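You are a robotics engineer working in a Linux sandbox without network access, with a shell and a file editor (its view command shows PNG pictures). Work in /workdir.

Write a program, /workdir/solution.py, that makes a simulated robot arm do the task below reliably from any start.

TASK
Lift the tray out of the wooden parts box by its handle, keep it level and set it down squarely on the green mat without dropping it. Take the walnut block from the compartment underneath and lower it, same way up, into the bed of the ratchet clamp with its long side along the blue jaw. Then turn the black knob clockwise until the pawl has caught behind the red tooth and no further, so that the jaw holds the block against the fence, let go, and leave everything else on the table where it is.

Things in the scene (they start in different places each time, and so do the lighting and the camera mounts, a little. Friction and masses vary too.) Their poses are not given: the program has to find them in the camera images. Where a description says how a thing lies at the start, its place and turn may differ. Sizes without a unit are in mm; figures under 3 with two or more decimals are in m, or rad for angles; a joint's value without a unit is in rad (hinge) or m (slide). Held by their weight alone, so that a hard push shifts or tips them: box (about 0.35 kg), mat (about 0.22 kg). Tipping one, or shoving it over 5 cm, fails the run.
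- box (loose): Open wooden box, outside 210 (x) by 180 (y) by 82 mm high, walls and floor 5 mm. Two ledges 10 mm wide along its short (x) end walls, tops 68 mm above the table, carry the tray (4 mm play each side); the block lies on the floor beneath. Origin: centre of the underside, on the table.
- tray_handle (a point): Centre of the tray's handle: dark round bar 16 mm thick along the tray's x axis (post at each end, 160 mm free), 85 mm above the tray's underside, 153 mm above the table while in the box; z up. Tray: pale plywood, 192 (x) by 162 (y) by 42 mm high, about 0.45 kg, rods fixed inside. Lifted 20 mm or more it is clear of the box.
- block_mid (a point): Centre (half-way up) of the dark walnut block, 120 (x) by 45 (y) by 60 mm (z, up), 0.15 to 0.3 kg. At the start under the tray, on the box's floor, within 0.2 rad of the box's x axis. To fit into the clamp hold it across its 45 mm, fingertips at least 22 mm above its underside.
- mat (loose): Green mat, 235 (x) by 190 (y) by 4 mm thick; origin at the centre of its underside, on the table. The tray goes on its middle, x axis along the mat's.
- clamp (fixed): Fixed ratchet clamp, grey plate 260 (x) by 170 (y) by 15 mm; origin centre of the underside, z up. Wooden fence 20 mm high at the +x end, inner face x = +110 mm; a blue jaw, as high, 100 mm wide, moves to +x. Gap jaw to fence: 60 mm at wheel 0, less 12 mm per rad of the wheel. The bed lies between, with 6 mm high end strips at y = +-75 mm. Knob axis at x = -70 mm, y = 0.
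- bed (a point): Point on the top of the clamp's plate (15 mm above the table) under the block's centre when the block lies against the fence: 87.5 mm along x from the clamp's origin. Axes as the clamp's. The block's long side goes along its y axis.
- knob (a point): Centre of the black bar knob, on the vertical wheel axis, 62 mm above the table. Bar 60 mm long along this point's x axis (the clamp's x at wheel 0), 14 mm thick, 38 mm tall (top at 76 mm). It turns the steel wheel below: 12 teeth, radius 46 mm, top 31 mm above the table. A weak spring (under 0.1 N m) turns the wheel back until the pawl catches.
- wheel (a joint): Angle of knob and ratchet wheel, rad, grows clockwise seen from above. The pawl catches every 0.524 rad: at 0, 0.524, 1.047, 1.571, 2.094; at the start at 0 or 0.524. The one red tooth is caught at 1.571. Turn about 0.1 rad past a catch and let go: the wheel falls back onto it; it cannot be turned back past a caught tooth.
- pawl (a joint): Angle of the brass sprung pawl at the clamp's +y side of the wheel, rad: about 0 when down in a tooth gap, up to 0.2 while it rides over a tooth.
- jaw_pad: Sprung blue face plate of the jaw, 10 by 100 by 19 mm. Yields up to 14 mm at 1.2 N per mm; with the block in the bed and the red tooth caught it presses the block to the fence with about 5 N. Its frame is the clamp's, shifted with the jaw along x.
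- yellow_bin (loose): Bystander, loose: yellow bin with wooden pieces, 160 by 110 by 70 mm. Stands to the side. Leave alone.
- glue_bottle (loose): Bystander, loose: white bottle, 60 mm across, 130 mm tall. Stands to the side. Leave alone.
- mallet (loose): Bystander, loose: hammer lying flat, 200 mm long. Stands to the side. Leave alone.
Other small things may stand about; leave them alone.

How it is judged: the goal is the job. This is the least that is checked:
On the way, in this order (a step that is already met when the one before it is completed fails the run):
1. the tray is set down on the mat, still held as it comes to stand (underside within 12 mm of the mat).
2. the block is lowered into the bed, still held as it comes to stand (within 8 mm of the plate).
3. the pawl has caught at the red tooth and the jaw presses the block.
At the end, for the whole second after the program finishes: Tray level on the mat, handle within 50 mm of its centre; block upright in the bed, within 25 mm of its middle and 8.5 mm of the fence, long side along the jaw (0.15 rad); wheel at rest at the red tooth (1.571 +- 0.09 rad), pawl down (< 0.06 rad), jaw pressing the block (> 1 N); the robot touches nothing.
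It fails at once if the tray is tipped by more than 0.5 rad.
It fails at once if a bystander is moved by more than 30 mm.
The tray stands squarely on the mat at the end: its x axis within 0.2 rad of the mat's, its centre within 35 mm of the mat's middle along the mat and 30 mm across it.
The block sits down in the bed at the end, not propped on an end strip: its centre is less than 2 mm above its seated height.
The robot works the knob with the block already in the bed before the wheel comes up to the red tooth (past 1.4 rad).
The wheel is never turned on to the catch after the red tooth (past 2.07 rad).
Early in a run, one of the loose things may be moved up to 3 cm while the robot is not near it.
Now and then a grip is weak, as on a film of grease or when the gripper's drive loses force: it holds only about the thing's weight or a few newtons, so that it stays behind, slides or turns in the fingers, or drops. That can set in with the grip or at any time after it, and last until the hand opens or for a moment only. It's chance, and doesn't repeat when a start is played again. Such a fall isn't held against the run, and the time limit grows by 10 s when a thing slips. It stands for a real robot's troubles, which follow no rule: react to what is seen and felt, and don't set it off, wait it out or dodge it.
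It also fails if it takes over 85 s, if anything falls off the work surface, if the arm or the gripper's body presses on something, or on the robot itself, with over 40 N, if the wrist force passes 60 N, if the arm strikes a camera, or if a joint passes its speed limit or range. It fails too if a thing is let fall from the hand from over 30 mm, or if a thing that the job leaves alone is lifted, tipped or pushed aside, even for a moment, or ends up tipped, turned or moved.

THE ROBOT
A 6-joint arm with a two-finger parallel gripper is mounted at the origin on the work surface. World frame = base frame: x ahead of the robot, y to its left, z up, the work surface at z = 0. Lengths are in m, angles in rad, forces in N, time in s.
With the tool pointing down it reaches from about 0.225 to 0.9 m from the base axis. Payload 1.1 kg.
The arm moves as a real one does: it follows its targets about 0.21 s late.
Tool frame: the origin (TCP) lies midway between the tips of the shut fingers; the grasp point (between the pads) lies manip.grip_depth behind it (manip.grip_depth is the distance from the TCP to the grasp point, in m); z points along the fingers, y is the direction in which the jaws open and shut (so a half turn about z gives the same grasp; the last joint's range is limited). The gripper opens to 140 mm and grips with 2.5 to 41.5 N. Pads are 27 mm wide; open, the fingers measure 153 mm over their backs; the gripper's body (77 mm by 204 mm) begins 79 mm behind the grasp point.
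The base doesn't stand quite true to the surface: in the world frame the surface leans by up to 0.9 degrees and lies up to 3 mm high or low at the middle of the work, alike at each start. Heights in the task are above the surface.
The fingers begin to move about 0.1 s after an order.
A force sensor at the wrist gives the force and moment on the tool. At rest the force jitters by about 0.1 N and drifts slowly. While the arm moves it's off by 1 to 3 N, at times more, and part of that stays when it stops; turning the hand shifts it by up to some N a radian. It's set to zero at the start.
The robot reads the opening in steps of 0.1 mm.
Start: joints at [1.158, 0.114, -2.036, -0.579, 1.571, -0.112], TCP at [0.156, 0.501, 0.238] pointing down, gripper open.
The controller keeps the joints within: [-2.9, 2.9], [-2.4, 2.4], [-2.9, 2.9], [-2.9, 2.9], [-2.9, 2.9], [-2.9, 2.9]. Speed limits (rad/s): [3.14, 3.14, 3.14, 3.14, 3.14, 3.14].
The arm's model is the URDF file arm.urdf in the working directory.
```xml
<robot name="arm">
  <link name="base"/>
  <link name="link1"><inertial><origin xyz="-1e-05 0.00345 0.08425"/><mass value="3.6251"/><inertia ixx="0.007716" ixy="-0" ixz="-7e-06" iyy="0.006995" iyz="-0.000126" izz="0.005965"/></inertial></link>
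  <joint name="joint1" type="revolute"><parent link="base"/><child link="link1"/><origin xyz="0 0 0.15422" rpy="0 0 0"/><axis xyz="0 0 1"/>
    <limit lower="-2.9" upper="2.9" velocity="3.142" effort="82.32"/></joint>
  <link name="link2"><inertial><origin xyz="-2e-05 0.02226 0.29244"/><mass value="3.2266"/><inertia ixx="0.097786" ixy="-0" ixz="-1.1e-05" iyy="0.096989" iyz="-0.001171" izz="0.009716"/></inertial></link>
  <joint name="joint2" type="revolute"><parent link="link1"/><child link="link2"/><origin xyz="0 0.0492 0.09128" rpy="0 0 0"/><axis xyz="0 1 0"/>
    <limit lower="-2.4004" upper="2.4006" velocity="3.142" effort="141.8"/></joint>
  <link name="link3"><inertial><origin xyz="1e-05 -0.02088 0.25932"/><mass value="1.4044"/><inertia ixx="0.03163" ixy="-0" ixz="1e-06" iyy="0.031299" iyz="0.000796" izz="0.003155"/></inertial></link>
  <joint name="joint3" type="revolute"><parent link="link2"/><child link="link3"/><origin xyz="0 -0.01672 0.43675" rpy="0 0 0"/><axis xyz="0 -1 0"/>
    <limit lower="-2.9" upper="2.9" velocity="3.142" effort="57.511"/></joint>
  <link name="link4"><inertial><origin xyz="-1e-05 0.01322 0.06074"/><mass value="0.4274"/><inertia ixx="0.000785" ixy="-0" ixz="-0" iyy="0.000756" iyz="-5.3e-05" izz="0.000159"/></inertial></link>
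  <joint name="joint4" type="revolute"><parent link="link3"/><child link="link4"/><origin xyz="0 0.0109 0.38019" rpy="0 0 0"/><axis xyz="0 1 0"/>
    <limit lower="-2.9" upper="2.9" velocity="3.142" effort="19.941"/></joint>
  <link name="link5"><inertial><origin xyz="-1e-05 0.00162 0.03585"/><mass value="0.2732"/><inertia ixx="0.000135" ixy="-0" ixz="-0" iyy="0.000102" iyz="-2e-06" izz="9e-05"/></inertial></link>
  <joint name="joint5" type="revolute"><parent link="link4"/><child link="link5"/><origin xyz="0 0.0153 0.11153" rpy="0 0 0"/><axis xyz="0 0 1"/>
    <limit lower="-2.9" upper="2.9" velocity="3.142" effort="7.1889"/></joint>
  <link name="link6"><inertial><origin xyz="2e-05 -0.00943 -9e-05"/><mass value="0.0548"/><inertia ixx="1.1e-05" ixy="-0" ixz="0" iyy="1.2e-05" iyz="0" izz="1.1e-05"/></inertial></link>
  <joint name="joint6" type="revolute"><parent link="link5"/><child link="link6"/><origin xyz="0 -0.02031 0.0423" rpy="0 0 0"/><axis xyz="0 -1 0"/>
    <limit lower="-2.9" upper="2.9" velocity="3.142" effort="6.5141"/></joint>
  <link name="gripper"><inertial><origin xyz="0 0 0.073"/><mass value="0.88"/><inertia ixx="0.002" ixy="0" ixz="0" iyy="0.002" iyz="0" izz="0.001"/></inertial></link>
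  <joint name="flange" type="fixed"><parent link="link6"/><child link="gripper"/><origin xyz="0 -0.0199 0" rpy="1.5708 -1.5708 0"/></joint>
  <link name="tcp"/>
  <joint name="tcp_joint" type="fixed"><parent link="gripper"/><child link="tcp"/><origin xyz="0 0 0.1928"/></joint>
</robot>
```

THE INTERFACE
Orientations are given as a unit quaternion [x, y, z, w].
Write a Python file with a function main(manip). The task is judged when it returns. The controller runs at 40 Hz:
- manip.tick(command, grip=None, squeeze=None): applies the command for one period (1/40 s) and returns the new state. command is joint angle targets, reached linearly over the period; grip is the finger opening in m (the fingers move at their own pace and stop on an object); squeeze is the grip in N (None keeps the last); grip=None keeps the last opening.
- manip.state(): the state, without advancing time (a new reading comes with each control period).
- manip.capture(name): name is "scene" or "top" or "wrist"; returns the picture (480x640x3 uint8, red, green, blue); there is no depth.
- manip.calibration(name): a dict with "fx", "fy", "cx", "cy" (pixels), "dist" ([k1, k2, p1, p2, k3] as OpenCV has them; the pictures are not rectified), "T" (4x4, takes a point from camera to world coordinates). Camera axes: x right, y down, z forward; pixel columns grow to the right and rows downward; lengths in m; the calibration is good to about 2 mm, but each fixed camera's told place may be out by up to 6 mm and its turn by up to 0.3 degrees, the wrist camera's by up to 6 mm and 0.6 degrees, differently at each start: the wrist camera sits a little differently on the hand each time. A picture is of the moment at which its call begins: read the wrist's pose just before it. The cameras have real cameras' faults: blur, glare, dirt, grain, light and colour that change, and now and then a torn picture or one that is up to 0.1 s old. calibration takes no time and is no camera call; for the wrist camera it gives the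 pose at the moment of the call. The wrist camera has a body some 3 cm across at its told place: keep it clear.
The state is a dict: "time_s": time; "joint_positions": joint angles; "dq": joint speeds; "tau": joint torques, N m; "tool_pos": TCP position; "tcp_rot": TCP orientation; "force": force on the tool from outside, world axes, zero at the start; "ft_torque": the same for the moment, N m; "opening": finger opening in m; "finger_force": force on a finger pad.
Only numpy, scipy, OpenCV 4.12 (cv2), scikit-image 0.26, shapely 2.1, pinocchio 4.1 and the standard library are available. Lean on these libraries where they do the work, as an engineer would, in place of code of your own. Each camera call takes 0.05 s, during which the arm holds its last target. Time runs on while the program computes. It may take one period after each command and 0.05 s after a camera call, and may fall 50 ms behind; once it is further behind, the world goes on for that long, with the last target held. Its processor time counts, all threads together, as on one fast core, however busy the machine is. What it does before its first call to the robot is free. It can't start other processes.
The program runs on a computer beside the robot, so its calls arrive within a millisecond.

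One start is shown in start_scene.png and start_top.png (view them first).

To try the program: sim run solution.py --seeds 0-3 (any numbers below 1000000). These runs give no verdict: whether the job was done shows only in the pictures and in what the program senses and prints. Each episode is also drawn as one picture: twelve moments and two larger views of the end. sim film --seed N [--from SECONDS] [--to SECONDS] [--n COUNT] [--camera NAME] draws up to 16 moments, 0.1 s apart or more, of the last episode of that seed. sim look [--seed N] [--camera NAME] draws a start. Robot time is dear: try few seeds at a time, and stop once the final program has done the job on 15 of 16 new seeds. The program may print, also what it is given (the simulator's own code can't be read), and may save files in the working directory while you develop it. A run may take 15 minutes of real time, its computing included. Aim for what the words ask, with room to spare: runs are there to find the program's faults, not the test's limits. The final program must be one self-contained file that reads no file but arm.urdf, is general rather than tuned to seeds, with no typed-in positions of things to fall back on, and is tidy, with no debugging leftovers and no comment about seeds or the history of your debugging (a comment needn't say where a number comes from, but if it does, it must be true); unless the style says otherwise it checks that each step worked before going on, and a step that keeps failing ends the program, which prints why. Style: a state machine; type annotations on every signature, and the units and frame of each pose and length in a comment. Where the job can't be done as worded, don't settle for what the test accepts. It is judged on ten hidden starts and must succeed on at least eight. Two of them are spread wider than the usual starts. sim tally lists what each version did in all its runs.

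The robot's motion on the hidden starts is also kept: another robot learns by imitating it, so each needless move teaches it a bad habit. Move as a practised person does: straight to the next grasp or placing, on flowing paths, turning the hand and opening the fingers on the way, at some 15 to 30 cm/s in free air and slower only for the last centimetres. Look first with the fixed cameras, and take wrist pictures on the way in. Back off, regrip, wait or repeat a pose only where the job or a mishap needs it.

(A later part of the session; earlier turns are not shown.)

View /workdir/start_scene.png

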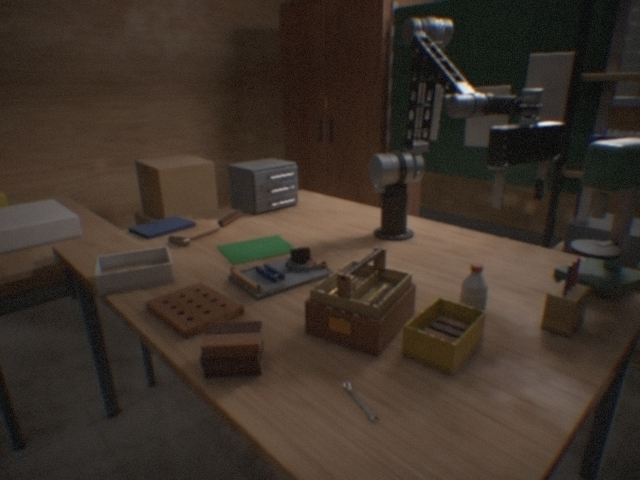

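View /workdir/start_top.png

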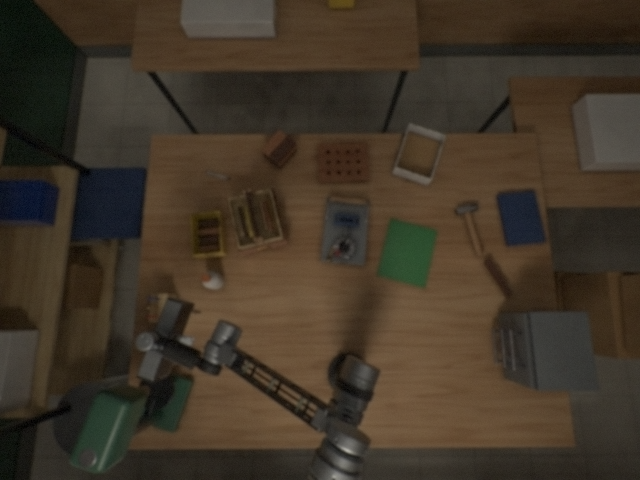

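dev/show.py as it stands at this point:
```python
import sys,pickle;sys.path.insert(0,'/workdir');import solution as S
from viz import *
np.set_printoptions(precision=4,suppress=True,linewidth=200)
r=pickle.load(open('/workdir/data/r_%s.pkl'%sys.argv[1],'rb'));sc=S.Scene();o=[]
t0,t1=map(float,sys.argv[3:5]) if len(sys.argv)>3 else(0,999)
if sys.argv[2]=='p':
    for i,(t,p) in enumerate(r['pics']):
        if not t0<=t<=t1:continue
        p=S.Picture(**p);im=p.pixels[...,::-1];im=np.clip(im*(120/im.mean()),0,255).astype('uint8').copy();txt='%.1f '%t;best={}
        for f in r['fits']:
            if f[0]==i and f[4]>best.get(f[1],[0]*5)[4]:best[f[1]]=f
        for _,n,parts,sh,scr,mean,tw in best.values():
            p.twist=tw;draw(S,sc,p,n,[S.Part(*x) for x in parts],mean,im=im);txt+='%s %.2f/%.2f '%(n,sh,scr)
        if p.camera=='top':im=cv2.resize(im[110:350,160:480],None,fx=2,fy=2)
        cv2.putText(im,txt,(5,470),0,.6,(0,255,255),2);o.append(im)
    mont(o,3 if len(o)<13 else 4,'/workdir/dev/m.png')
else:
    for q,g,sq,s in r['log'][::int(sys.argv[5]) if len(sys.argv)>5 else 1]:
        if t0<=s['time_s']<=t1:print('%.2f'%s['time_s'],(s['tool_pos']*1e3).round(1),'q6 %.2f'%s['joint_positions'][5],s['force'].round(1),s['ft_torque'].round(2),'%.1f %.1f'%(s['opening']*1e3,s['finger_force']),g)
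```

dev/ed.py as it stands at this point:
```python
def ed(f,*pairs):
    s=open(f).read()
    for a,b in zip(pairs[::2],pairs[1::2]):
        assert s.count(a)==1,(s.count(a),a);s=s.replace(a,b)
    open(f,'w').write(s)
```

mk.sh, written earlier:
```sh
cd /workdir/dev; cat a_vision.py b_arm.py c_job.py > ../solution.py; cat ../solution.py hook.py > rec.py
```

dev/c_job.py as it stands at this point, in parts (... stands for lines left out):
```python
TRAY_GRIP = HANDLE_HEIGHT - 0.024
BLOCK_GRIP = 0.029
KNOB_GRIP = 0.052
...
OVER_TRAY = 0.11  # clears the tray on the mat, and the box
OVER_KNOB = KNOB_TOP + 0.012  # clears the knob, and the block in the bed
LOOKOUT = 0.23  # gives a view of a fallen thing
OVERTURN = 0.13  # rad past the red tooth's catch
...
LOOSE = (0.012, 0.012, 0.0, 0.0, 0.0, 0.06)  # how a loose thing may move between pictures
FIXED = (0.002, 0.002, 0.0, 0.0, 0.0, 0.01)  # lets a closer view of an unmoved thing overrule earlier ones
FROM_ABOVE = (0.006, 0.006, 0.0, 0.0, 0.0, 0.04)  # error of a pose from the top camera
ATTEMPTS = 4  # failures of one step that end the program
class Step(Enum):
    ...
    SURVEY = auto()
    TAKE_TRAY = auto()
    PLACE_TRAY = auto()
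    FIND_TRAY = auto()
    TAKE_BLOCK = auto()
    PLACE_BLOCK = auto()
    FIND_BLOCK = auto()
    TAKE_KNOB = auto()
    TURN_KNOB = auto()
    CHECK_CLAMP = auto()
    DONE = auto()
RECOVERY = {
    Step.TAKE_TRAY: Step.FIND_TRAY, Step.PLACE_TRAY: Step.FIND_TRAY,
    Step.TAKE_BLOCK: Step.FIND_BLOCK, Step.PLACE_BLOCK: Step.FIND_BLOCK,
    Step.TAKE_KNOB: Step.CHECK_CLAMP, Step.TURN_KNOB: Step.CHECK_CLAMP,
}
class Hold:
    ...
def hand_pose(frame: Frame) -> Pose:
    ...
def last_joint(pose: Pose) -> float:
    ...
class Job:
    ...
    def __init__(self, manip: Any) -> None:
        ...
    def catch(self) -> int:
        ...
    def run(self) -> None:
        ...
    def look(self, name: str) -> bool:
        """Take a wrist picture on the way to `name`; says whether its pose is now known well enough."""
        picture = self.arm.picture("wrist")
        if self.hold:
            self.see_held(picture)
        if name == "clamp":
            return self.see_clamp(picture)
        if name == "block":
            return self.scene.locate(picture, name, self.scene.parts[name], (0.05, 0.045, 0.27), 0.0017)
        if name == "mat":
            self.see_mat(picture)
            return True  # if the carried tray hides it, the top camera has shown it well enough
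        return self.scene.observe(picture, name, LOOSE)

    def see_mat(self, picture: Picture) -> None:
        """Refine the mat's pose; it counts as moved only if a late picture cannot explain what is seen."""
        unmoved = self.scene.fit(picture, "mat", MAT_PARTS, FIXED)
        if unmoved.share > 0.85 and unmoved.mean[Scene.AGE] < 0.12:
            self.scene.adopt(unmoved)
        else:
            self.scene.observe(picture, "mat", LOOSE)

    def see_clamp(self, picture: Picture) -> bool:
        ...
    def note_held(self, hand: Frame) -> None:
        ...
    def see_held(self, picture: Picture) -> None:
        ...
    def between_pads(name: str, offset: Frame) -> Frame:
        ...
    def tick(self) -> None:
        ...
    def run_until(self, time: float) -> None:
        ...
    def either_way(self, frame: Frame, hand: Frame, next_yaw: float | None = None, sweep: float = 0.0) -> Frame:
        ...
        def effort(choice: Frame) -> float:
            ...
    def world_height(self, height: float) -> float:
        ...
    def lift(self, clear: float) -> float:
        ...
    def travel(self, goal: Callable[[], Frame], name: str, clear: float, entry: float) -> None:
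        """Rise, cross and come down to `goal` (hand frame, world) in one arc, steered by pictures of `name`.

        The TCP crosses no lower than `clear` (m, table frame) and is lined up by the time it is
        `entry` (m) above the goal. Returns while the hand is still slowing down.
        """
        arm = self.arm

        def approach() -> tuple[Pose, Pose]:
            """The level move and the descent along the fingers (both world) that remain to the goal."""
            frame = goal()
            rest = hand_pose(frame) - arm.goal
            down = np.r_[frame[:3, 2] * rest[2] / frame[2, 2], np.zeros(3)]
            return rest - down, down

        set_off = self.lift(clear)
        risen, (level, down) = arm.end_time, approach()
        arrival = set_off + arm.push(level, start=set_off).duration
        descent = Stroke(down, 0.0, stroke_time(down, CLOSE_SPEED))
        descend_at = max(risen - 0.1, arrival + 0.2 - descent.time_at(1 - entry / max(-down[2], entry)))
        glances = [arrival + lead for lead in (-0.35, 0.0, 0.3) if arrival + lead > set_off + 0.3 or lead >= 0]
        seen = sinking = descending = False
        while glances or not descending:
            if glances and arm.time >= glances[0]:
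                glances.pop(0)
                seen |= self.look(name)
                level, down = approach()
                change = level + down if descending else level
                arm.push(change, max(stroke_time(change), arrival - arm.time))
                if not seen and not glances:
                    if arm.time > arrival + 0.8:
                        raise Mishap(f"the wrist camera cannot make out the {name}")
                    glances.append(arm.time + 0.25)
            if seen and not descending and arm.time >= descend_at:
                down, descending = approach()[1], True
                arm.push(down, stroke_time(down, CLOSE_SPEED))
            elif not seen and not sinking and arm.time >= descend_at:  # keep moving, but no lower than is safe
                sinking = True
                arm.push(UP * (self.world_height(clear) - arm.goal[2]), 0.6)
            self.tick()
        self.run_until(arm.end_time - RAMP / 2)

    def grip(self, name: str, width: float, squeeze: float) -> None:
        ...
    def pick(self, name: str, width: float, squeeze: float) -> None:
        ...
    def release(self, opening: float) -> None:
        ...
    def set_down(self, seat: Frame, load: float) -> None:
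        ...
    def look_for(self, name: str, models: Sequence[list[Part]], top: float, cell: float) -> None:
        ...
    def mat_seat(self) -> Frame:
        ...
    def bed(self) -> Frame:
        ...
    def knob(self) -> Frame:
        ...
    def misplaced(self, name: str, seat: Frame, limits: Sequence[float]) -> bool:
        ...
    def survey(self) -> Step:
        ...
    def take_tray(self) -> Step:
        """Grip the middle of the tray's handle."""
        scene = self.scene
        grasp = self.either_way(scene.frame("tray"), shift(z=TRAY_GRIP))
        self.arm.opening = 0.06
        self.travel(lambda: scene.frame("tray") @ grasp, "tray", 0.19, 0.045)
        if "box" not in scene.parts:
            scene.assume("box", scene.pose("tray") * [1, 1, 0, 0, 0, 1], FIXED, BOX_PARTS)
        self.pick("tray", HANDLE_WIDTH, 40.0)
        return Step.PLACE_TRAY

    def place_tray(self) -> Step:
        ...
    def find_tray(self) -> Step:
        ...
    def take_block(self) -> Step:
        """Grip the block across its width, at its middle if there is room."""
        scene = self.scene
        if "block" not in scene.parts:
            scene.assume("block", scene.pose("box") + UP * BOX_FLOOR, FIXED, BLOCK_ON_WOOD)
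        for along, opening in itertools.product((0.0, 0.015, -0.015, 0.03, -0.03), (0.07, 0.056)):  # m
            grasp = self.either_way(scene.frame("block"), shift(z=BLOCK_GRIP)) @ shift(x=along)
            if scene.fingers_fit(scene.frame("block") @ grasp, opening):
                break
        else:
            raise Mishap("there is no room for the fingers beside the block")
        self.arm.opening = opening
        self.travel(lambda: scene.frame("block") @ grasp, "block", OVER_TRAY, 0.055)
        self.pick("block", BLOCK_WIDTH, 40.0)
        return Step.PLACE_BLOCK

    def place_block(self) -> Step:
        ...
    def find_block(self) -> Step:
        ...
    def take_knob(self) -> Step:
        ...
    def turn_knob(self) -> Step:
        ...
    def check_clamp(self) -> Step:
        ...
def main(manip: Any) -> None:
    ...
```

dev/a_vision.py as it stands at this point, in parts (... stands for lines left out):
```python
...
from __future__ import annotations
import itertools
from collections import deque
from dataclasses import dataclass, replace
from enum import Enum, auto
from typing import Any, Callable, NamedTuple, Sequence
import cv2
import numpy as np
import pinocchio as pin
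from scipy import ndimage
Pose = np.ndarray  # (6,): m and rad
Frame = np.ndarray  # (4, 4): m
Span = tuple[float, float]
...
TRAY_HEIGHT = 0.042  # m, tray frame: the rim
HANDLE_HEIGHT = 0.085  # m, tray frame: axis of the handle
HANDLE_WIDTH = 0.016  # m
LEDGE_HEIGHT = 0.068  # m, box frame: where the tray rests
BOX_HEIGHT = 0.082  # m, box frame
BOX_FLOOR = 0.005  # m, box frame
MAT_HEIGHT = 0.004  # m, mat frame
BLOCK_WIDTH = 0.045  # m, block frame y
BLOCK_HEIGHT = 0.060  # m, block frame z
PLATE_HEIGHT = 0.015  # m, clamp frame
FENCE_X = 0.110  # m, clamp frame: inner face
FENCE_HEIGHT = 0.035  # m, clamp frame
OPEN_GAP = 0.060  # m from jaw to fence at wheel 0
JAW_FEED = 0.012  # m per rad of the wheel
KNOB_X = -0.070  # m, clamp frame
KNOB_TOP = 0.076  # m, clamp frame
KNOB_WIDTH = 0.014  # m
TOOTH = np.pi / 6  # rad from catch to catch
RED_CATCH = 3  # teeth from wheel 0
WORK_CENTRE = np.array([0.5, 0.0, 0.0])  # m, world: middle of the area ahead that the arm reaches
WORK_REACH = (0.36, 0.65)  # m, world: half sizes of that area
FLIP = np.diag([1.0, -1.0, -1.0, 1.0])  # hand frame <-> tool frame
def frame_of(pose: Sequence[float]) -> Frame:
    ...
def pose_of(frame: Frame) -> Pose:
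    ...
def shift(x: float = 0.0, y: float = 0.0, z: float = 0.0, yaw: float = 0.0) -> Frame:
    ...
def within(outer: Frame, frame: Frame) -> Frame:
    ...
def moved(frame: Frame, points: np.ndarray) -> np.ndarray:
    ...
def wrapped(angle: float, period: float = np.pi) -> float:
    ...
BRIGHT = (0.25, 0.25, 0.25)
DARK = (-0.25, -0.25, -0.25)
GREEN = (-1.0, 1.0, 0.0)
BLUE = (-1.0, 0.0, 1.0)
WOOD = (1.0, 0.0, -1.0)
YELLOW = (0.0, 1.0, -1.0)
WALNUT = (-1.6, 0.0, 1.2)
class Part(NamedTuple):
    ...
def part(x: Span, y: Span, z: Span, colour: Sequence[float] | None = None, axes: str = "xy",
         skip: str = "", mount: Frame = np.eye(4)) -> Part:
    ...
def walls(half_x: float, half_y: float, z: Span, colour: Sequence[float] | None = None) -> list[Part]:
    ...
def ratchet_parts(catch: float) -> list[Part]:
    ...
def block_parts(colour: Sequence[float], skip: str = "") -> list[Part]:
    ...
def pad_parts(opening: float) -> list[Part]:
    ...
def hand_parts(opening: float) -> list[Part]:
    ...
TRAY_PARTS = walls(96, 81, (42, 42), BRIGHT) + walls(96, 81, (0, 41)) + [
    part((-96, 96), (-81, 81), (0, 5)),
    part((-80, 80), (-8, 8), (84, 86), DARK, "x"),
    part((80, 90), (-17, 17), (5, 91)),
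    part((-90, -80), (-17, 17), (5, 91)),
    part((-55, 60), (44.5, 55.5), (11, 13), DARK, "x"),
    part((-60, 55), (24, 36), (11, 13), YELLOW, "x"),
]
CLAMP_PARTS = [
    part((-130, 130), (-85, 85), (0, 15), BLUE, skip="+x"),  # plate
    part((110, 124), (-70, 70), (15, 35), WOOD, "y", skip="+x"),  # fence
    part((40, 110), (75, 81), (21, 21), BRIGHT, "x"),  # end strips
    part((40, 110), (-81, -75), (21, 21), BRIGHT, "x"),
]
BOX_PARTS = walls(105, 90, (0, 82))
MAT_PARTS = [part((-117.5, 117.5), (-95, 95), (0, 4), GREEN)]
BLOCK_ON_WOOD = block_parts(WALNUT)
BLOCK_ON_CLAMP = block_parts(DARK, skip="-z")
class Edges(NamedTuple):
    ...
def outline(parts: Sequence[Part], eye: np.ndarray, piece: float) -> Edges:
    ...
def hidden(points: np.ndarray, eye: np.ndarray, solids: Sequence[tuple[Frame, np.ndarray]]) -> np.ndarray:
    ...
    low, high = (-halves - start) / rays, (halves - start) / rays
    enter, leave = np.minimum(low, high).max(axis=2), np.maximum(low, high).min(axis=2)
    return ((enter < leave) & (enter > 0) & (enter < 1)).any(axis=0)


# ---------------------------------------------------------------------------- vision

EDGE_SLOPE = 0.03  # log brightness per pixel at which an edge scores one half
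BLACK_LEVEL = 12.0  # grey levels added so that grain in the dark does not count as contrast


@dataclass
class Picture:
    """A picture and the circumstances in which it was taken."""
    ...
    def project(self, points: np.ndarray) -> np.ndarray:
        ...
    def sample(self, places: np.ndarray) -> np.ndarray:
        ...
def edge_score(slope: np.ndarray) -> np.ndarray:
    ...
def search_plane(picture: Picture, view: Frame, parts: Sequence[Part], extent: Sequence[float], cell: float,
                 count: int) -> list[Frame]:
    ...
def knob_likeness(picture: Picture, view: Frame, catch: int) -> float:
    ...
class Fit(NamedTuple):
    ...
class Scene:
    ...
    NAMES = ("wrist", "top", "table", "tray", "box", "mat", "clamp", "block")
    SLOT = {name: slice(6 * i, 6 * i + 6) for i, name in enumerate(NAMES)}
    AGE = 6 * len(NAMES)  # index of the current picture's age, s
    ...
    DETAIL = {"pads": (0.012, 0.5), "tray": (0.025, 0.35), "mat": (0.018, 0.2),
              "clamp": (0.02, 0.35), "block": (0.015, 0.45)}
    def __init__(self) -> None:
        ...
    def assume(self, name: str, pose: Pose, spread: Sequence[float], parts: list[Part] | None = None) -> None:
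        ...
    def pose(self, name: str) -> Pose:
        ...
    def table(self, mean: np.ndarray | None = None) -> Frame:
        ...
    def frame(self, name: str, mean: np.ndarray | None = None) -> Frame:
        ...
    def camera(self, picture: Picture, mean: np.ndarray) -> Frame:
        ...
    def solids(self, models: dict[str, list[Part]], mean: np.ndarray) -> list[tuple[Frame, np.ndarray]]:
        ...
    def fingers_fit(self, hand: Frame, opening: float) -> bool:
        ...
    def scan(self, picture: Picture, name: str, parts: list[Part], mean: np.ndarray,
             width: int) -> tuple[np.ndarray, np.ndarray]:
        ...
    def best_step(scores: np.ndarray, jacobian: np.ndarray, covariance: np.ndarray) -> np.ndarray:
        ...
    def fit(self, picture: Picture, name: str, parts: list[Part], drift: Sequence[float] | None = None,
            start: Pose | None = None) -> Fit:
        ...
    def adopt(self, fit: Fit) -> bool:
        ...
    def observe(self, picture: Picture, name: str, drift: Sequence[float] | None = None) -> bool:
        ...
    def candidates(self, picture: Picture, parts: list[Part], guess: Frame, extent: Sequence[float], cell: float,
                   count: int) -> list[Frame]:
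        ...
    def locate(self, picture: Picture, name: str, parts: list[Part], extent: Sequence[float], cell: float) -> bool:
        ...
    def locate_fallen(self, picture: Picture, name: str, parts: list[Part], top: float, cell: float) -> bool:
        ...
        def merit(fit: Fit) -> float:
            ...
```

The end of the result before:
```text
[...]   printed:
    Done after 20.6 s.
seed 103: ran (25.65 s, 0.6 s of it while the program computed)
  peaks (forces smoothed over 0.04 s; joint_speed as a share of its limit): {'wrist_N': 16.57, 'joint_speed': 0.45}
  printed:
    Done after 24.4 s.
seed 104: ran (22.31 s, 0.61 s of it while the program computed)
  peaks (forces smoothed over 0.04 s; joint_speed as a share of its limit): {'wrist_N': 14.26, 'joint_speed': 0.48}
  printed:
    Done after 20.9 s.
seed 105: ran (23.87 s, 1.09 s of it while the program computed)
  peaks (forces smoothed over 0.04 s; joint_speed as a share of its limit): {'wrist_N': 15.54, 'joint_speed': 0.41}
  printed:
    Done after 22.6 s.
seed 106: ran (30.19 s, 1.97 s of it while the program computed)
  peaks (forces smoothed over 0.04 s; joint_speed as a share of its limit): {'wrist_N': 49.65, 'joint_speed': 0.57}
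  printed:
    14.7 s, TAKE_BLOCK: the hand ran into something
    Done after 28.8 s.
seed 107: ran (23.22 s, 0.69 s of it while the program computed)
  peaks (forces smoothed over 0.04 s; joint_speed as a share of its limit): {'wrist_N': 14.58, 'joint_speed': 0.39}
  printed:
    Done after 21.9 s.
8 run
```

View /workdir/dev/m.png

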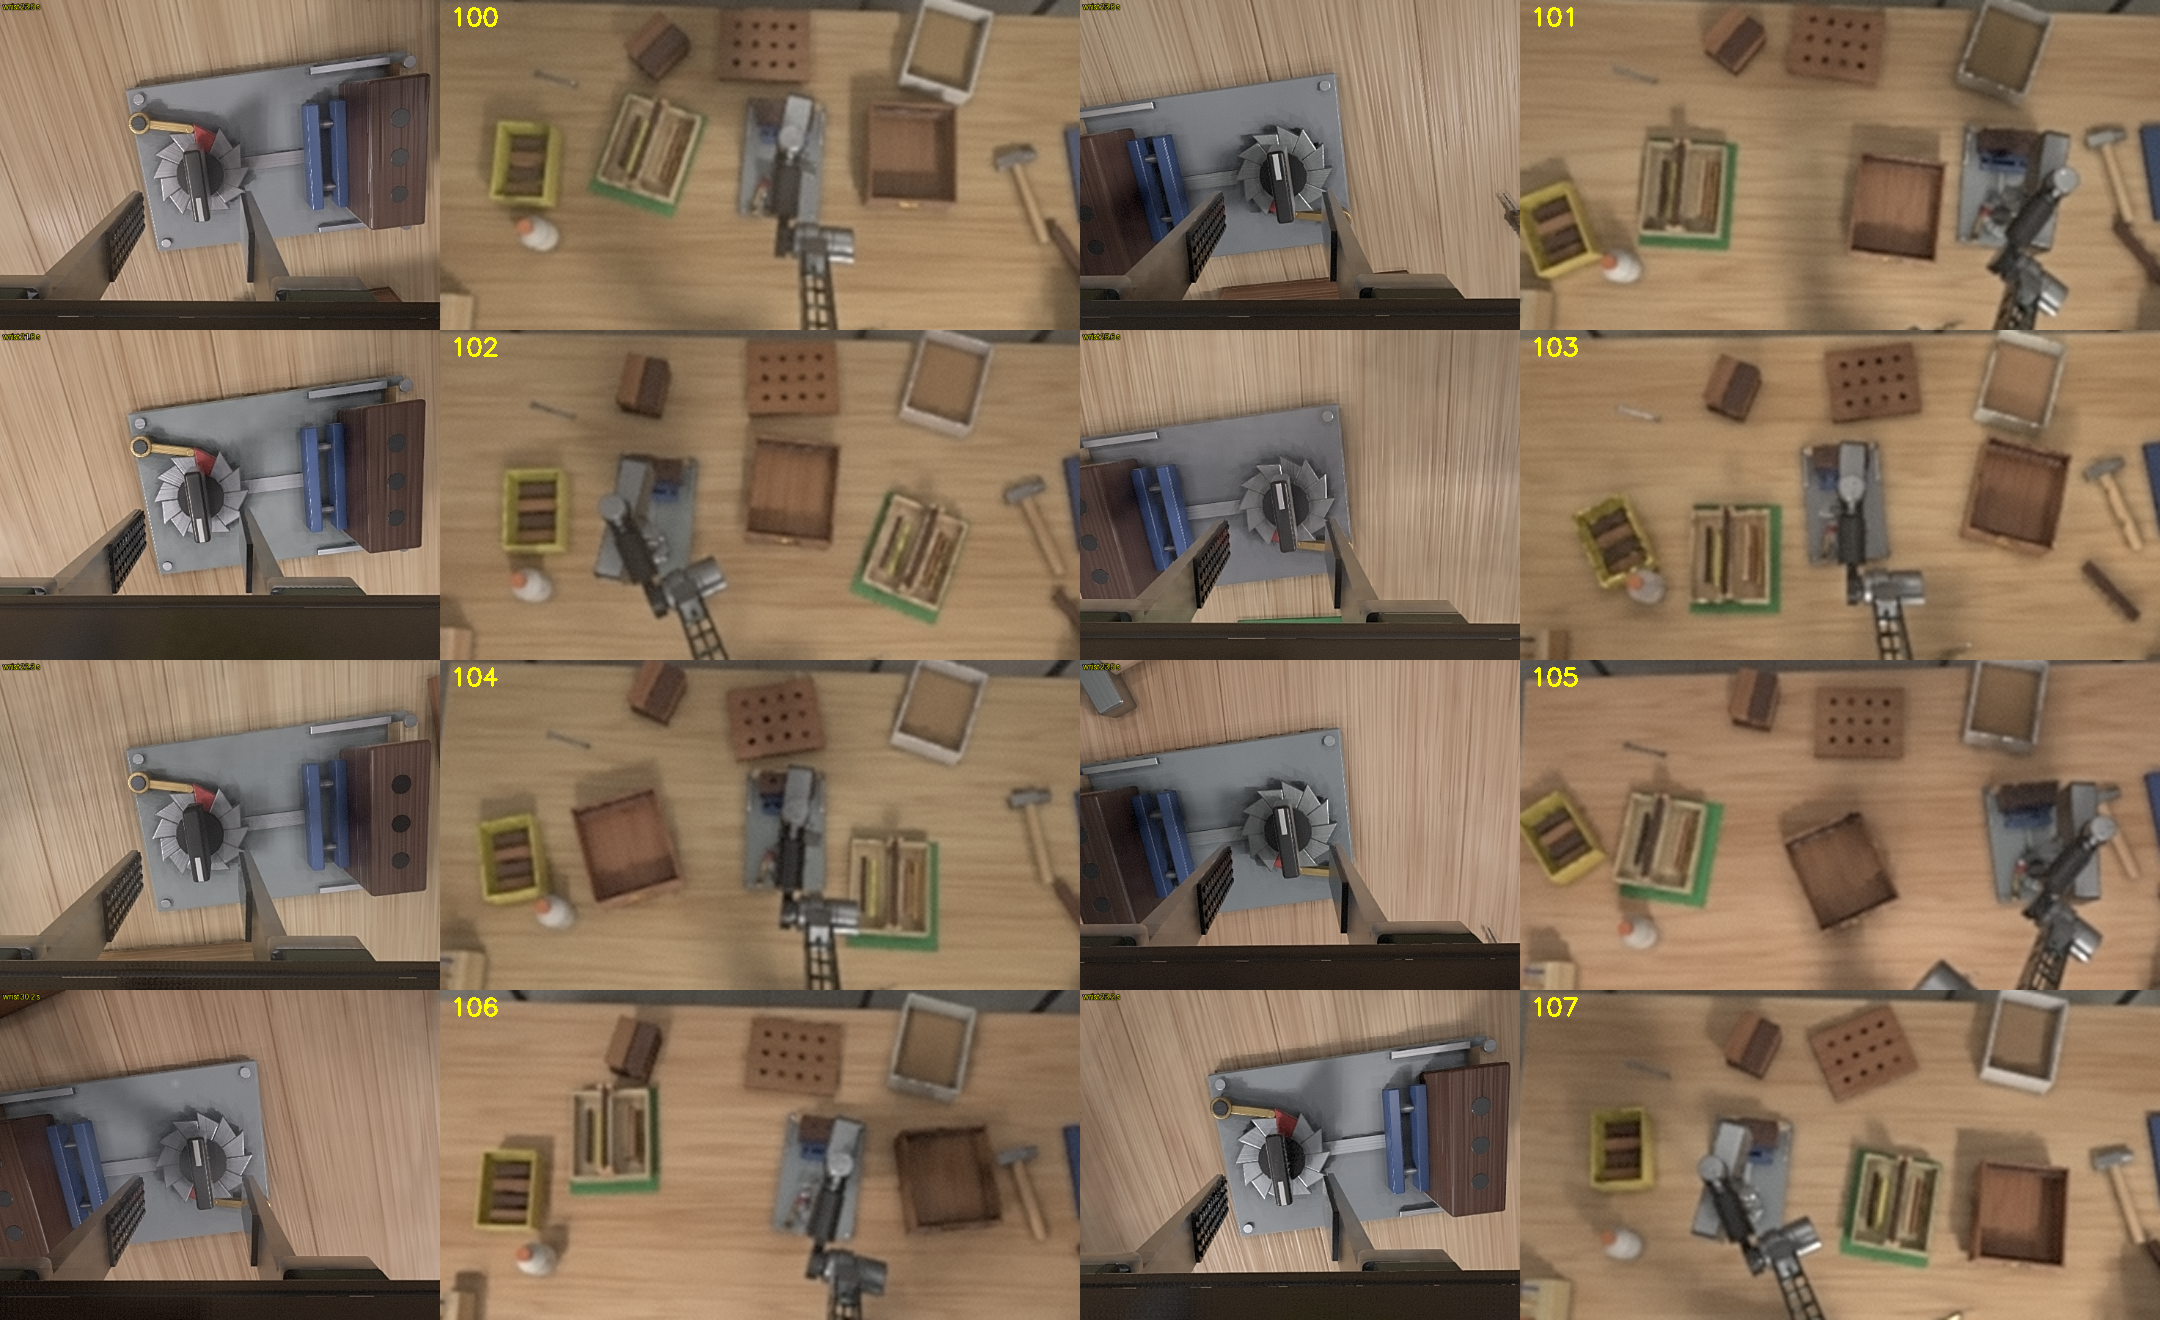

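```bash
cd /workdir; sim film --seed 106 --from 13.2 --to 14.7 --n 6 --camera wrist; cp $(ls -t pics/part* | head -1) dev/m2.png; sim run dev/rec.py --seeds 106; cd dev; i=$(ls -t ../data | head -1 | sed 's/r_//;s/.pkl//'); python show.py $i p 10 16;  python - <<E
import pickle,numpy as np
np.set_printoptions(precision=0,suppress=True,linewidth=200)
r=pickle.load(open('/workdir/data/r_$i.pkl','rb'))
for f in [f for f in r['fits'] if f[1]=='block'][:12]:print(f[0],round(f[3],2),round(f[4]),f[5][42:48]*1e3,f[5][24:30]*1e3,round(f[5][-1],3))
E
```

View /workdir/dev/m.png

View /workdir/dev/m2.png

```text
picture: /workdir/pics/part_3_106.png
seed 106: ran (26.5 s, 0.65 s of it while the program computed)
  peaks (forces smoothed over 0.04 s; joint_speed as a share of its limit): {'wrist_N': 16.04, 'joint_speed': 0.44}
  printed:
      seat tray [0.5 0.3 1.8] {0: 0, 1: 0} held  0.90[  0   0   4 -11] 0.92[ 0  0  6 -9] 0.90[ 0  0  6 -9]
      placed tray [  3.   5.   5.   3. -11.   5.]
      seat block [-0.1 -0.9  0.1] {0: 5, 1: 3} held  0.91[-1  0 -8 14] 0.95[ 0  0  4 -3] 1.00[  3   2  45 -37]
      placed block [  4.   1.   3.  57. -42.  -1.]
    Done after 25.0 s.
      ff  5.42:6 5.45:40 10.43:0 14.85:40 18.93:0 21.88:25 24.07:1
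      gaps []
    REC 19975728 wrist [ 0.2 -0.1  3.8  0.3  3.   1.5] table [  2.5 -11.4 -14.1]
seed 106 drawn, picture: /workdir/pics/film_58_106.png
1 run
10 0.86 17 [ 540. -330.    5.    0.    0.  -61.] [ 544. -332.    0.    0.    0.  107.] 0.005
10 0.57 15 [ 570. -332.    5.    0.    0.  -63.] [ 544. -332.    0.    0.    0.  107.] 0.004
10 0.0 0 [ 509. -328.    5.   -0.    0. -163.] [ 544. -332.    0.    0.    0.  107.] 0.0
11 0.72 21 [ 540. -331.    5.    0.    0.  -54.] [ 544. -332.    0.    0.    0.  107.] 0.006
11 0.61 16 [ 510. -329.    5.    0.    0.  -56.] [ 544. -332.    0.    0.    0.  107.] 0.009
11 0.5 14 [ 570. -333.    5.    0.    0.  -55.] [ 544. -332.    0.    0.    0.  107.] 0.002
12 0.76 24 [ 540. -332.    5.    0.    0.  -59.] [ 544. -332.    0.    0.    0.  107.] 0.0
12 0.52 16 [ 570. -333.    5.    0.    0.  -59.] [ 544. -332.    0.    0.    0.  107.] 0.008
12 0.61 14 [ 510. -330.    5.    0.    0.  -62.] [ 544. -332.    0.    0.    0.  107.] 0.0
13 0.91 15 [ 610. -164.  125.  -16.    3.  951.] [ 544. -332.    0.    0.    0.  107.] 0.0
14 0.95 16 [ 635.  -92.  125.    4.    6. 1363.] [ 544. -332.    0.    0.    0.  107.] 0.0
15 1.0 17 [ 633.  -76.  105.   42.   38. 1448.] [ 544. -332.    0.    0.    0.  107.] 0.0
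```

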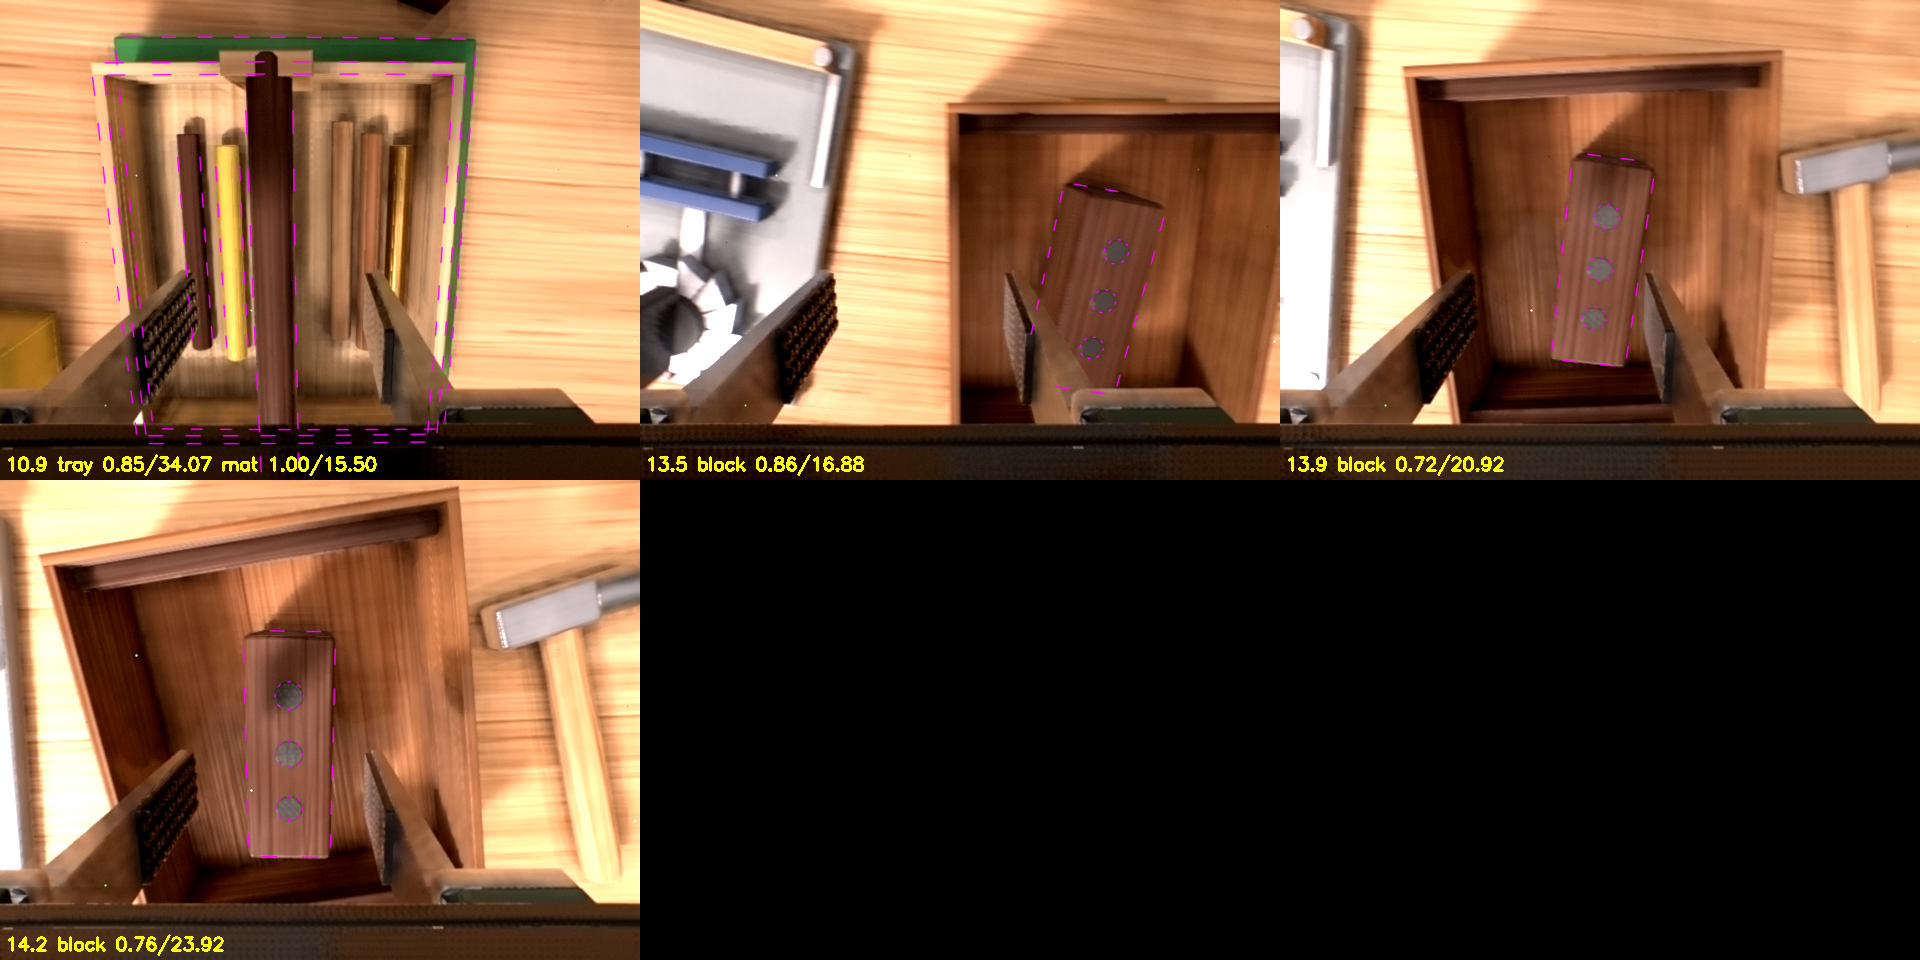

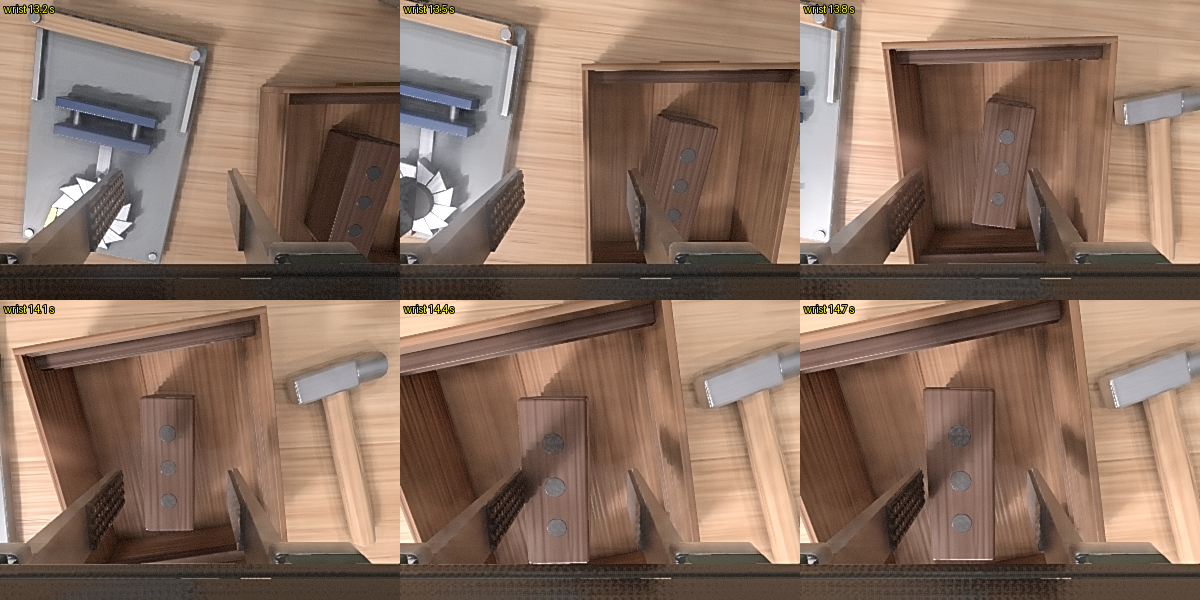

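```bash
cd /workdir/dev; python - <<'E'
from ed import ed
ed('c_job.py','''            return self.scene.locate(picture, name, self.scene.parts[name], (0.05, 0.045, 0.27), 0.0017)
''','''            return self.see_block(picture)
''','''    def see_mat(''','''    def see_block(self, picture: Picture) -> bool:
        """Find the block near its estimate, discounting a shift that a late picture would also show."""
        scene, before = self.scene, self.scene.pose("block")
        if not scene.locate(picture, "block", scene.parts["block"], (0.05, 0.045, 0.27), 0.0017):
            return False
        stride = LATEST * (picture.calibration["T"][:2, :3] @ picture.twist[:3])  # m, world x and y
        doubtful = np.clip((scene.pose("block") - before)[:2] @ stride / (stride @ stride + 1e-9), 0.0, 1.0)
        scene.mean[Scene.SLOT["block"]][:2] -= 0.7 * doubtful * stride
        return True

    def see_mat(''','[Scene.AGE] < 0.12','[Scene.AGE] < 1.2 * LATEST','(0.07, 0.056)','(0.095, 0.07, 0.056)','self.arm.opening = 0.06\n','self.arm.opening = 0.08\n','(-0.35, 0.0, 0.3)','(-0.35, 0.05, 0.33)')
ed('a_vision.py','EDGE_SLOPE = ','LATEST = 0.1  # s by which a picture may be late\nEDGE_SLOPE = ')
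s=open('hook.py').read()
open('stale.py','w').write('''
_pic=Arm.picture
def _late(s,c):
    if c!='wrist':return _pic(s,c)
    p=_pic(s,c);s.tick();s.tick();px=p.pixels;m=s.manip
    class F:
        def __getattr__(_,n):return getattr(m,n)
        def capture(_,c):return px
    s.manip=F();p=_pic(s,c);s.manip=m;return p
Arm.picture=_late
''')
E
sh mk.sh; cat rec.py stale.py > f_s.py; cd ..; sim run dev/f_s.py --seeds 105-106
```

```text
seed 105: ran (30.54 s, 1.64 s of it while the program computed)
  peaks (forces smoothed over 0.04 s; joint_speed as a share of its limit): {'wrist_N': 14.1, 'joint_speed': 0.38}
  printed:
      seat tray [0.8 0.9 1.2] {0: 0, 1: 0} held  0.94[  1   0 -18  -5] 0.96[  2   0  10 -17] 0.96[  1   0  20 -12]
      placed tray [  3.  27.  11.  31. -64.  -1.]
    8.6 s, PLACE_TRAY: the tray does not stand squarely on the mat
      seat tray [ 0.6  0.6 -0.2] {0: 0, 1: 0} held  0.92[ 0  1  4 -7] 0.92[ 0  1  4 -6]
      placed tray [  7.  19.   9.  26. -27.   1.]
    23.0 s, PLACE_BLOCK: the block met something 27 mm above its place
    25.1 s, PLACE_BLOCK: the block met something 27 mm above its place
    27.0 s, PLACE_BLOCK: the block met something 27 mm above its place
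    29.1 s, PLACE_BLOCK: the block met something 27 mm above its place
    Stopped: PLACE_BLOCK failed 4 times.
      ff  4.19:1 4.22:40 8.07:0 12.57:40 15.49:0 19.14:25 19.17:40 20.72:31 20.74:21 20.84:40
      gaps [(0.1, 0.67), (9.6, 1.08)]
    REC 20053749 wrist [-2.7  0.6  2.8  0.6 -6.7  7.2] table [ 1.1 -4.4 -4.5]
seed 106: ran (54.19 s, 13.19 s of it while the program computed)
  peaks (forces smoothed over 0.04 s; joint_speed as a share of its limit): {'wrist_N': 9.82, 'joint_speed': 0.58}
  printed:
      seat tray [0.7 0.6 2.7] {0: 0, 1: 0} held  0.90[  0   1   4 -16] 0.94[  0   1   7 -10] 0.96[  0   1   7 -11]
      placed tray [  2.   2.  17.  83. -24.   6.]
      seat block [ 0.2 -1.   0.7] {0: 3, 1: 1} held  1.00[ -1   1 -14  11] 1.00[ -1   1 -15   6] 0.95[  0   1 -22   0]
      placed block [  1.  -0.  17.  17. -18.  -1.]
    20.0 s, PLACE_BLOCK: the block does not sit in the bed
      seat block [ 0.  -0.9  0.6] {0: 7, 1: 2} held  0.86[ 3  0 27 18] 1.00[ 5 -2 22 -5]*
      placed block [ 0. -0. 14. 21. -9. -2.]
    27.9 s, PLACE_BLOCK: the block does not sit in the bed
      seat block [-0.1 -0.9  1. ] {0: 11, 1: 3} held  1.00[ 3 -3 32  1] 1.00[  4  -4  27 -10]*
      placed block [  1.  -1.  12.  16. -21.  -1.]
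    35.6 s, PLACE_BLOCK: the block does not sit in the bed
    40.6 s, FIND_BLOCK: the block is not to be seen the right way up
    43.6 s, FIND_BLOCK: the block is not to be seen the right way up
      seat block [-0.1 -1.1  2.7] {0: 14, 1: 4} held  0.86[ 0  0 25  4] 1.00[  2  -2  21 -16]
      placed block [  1.  -0.  13.  31. -12.  -0.]
    52.7 s, PLACE_BLOCK: the block does not sit in the bed
    Stopped: PLACE_BLOCK failed 4 times.
      ff  5.54:40 10.49:0 15.17:22 15.19:40 19.47:0 24.51:23 24.53:40 27.41:0 32.20:28 32.23:40 35.10:0 49.38:22 49.40:40 52.18:0
      gaps [(0.1, 0.64), (21.3, 1.74), (29.2, 1.52), (36.9, 3.76), (41.2, 2.48), (44.2, 3.06)]
    REC 20092681 wrist [-0.3 -0.1  3.6  0.   5.4  1.2] table [  1.  -15.1 -13.7]
seed 105 drawn, picture: /workdir/pics/film_60_105.png
seed 106 drawn, picture: /workdir/pics/film_60_106.png
2 run
```

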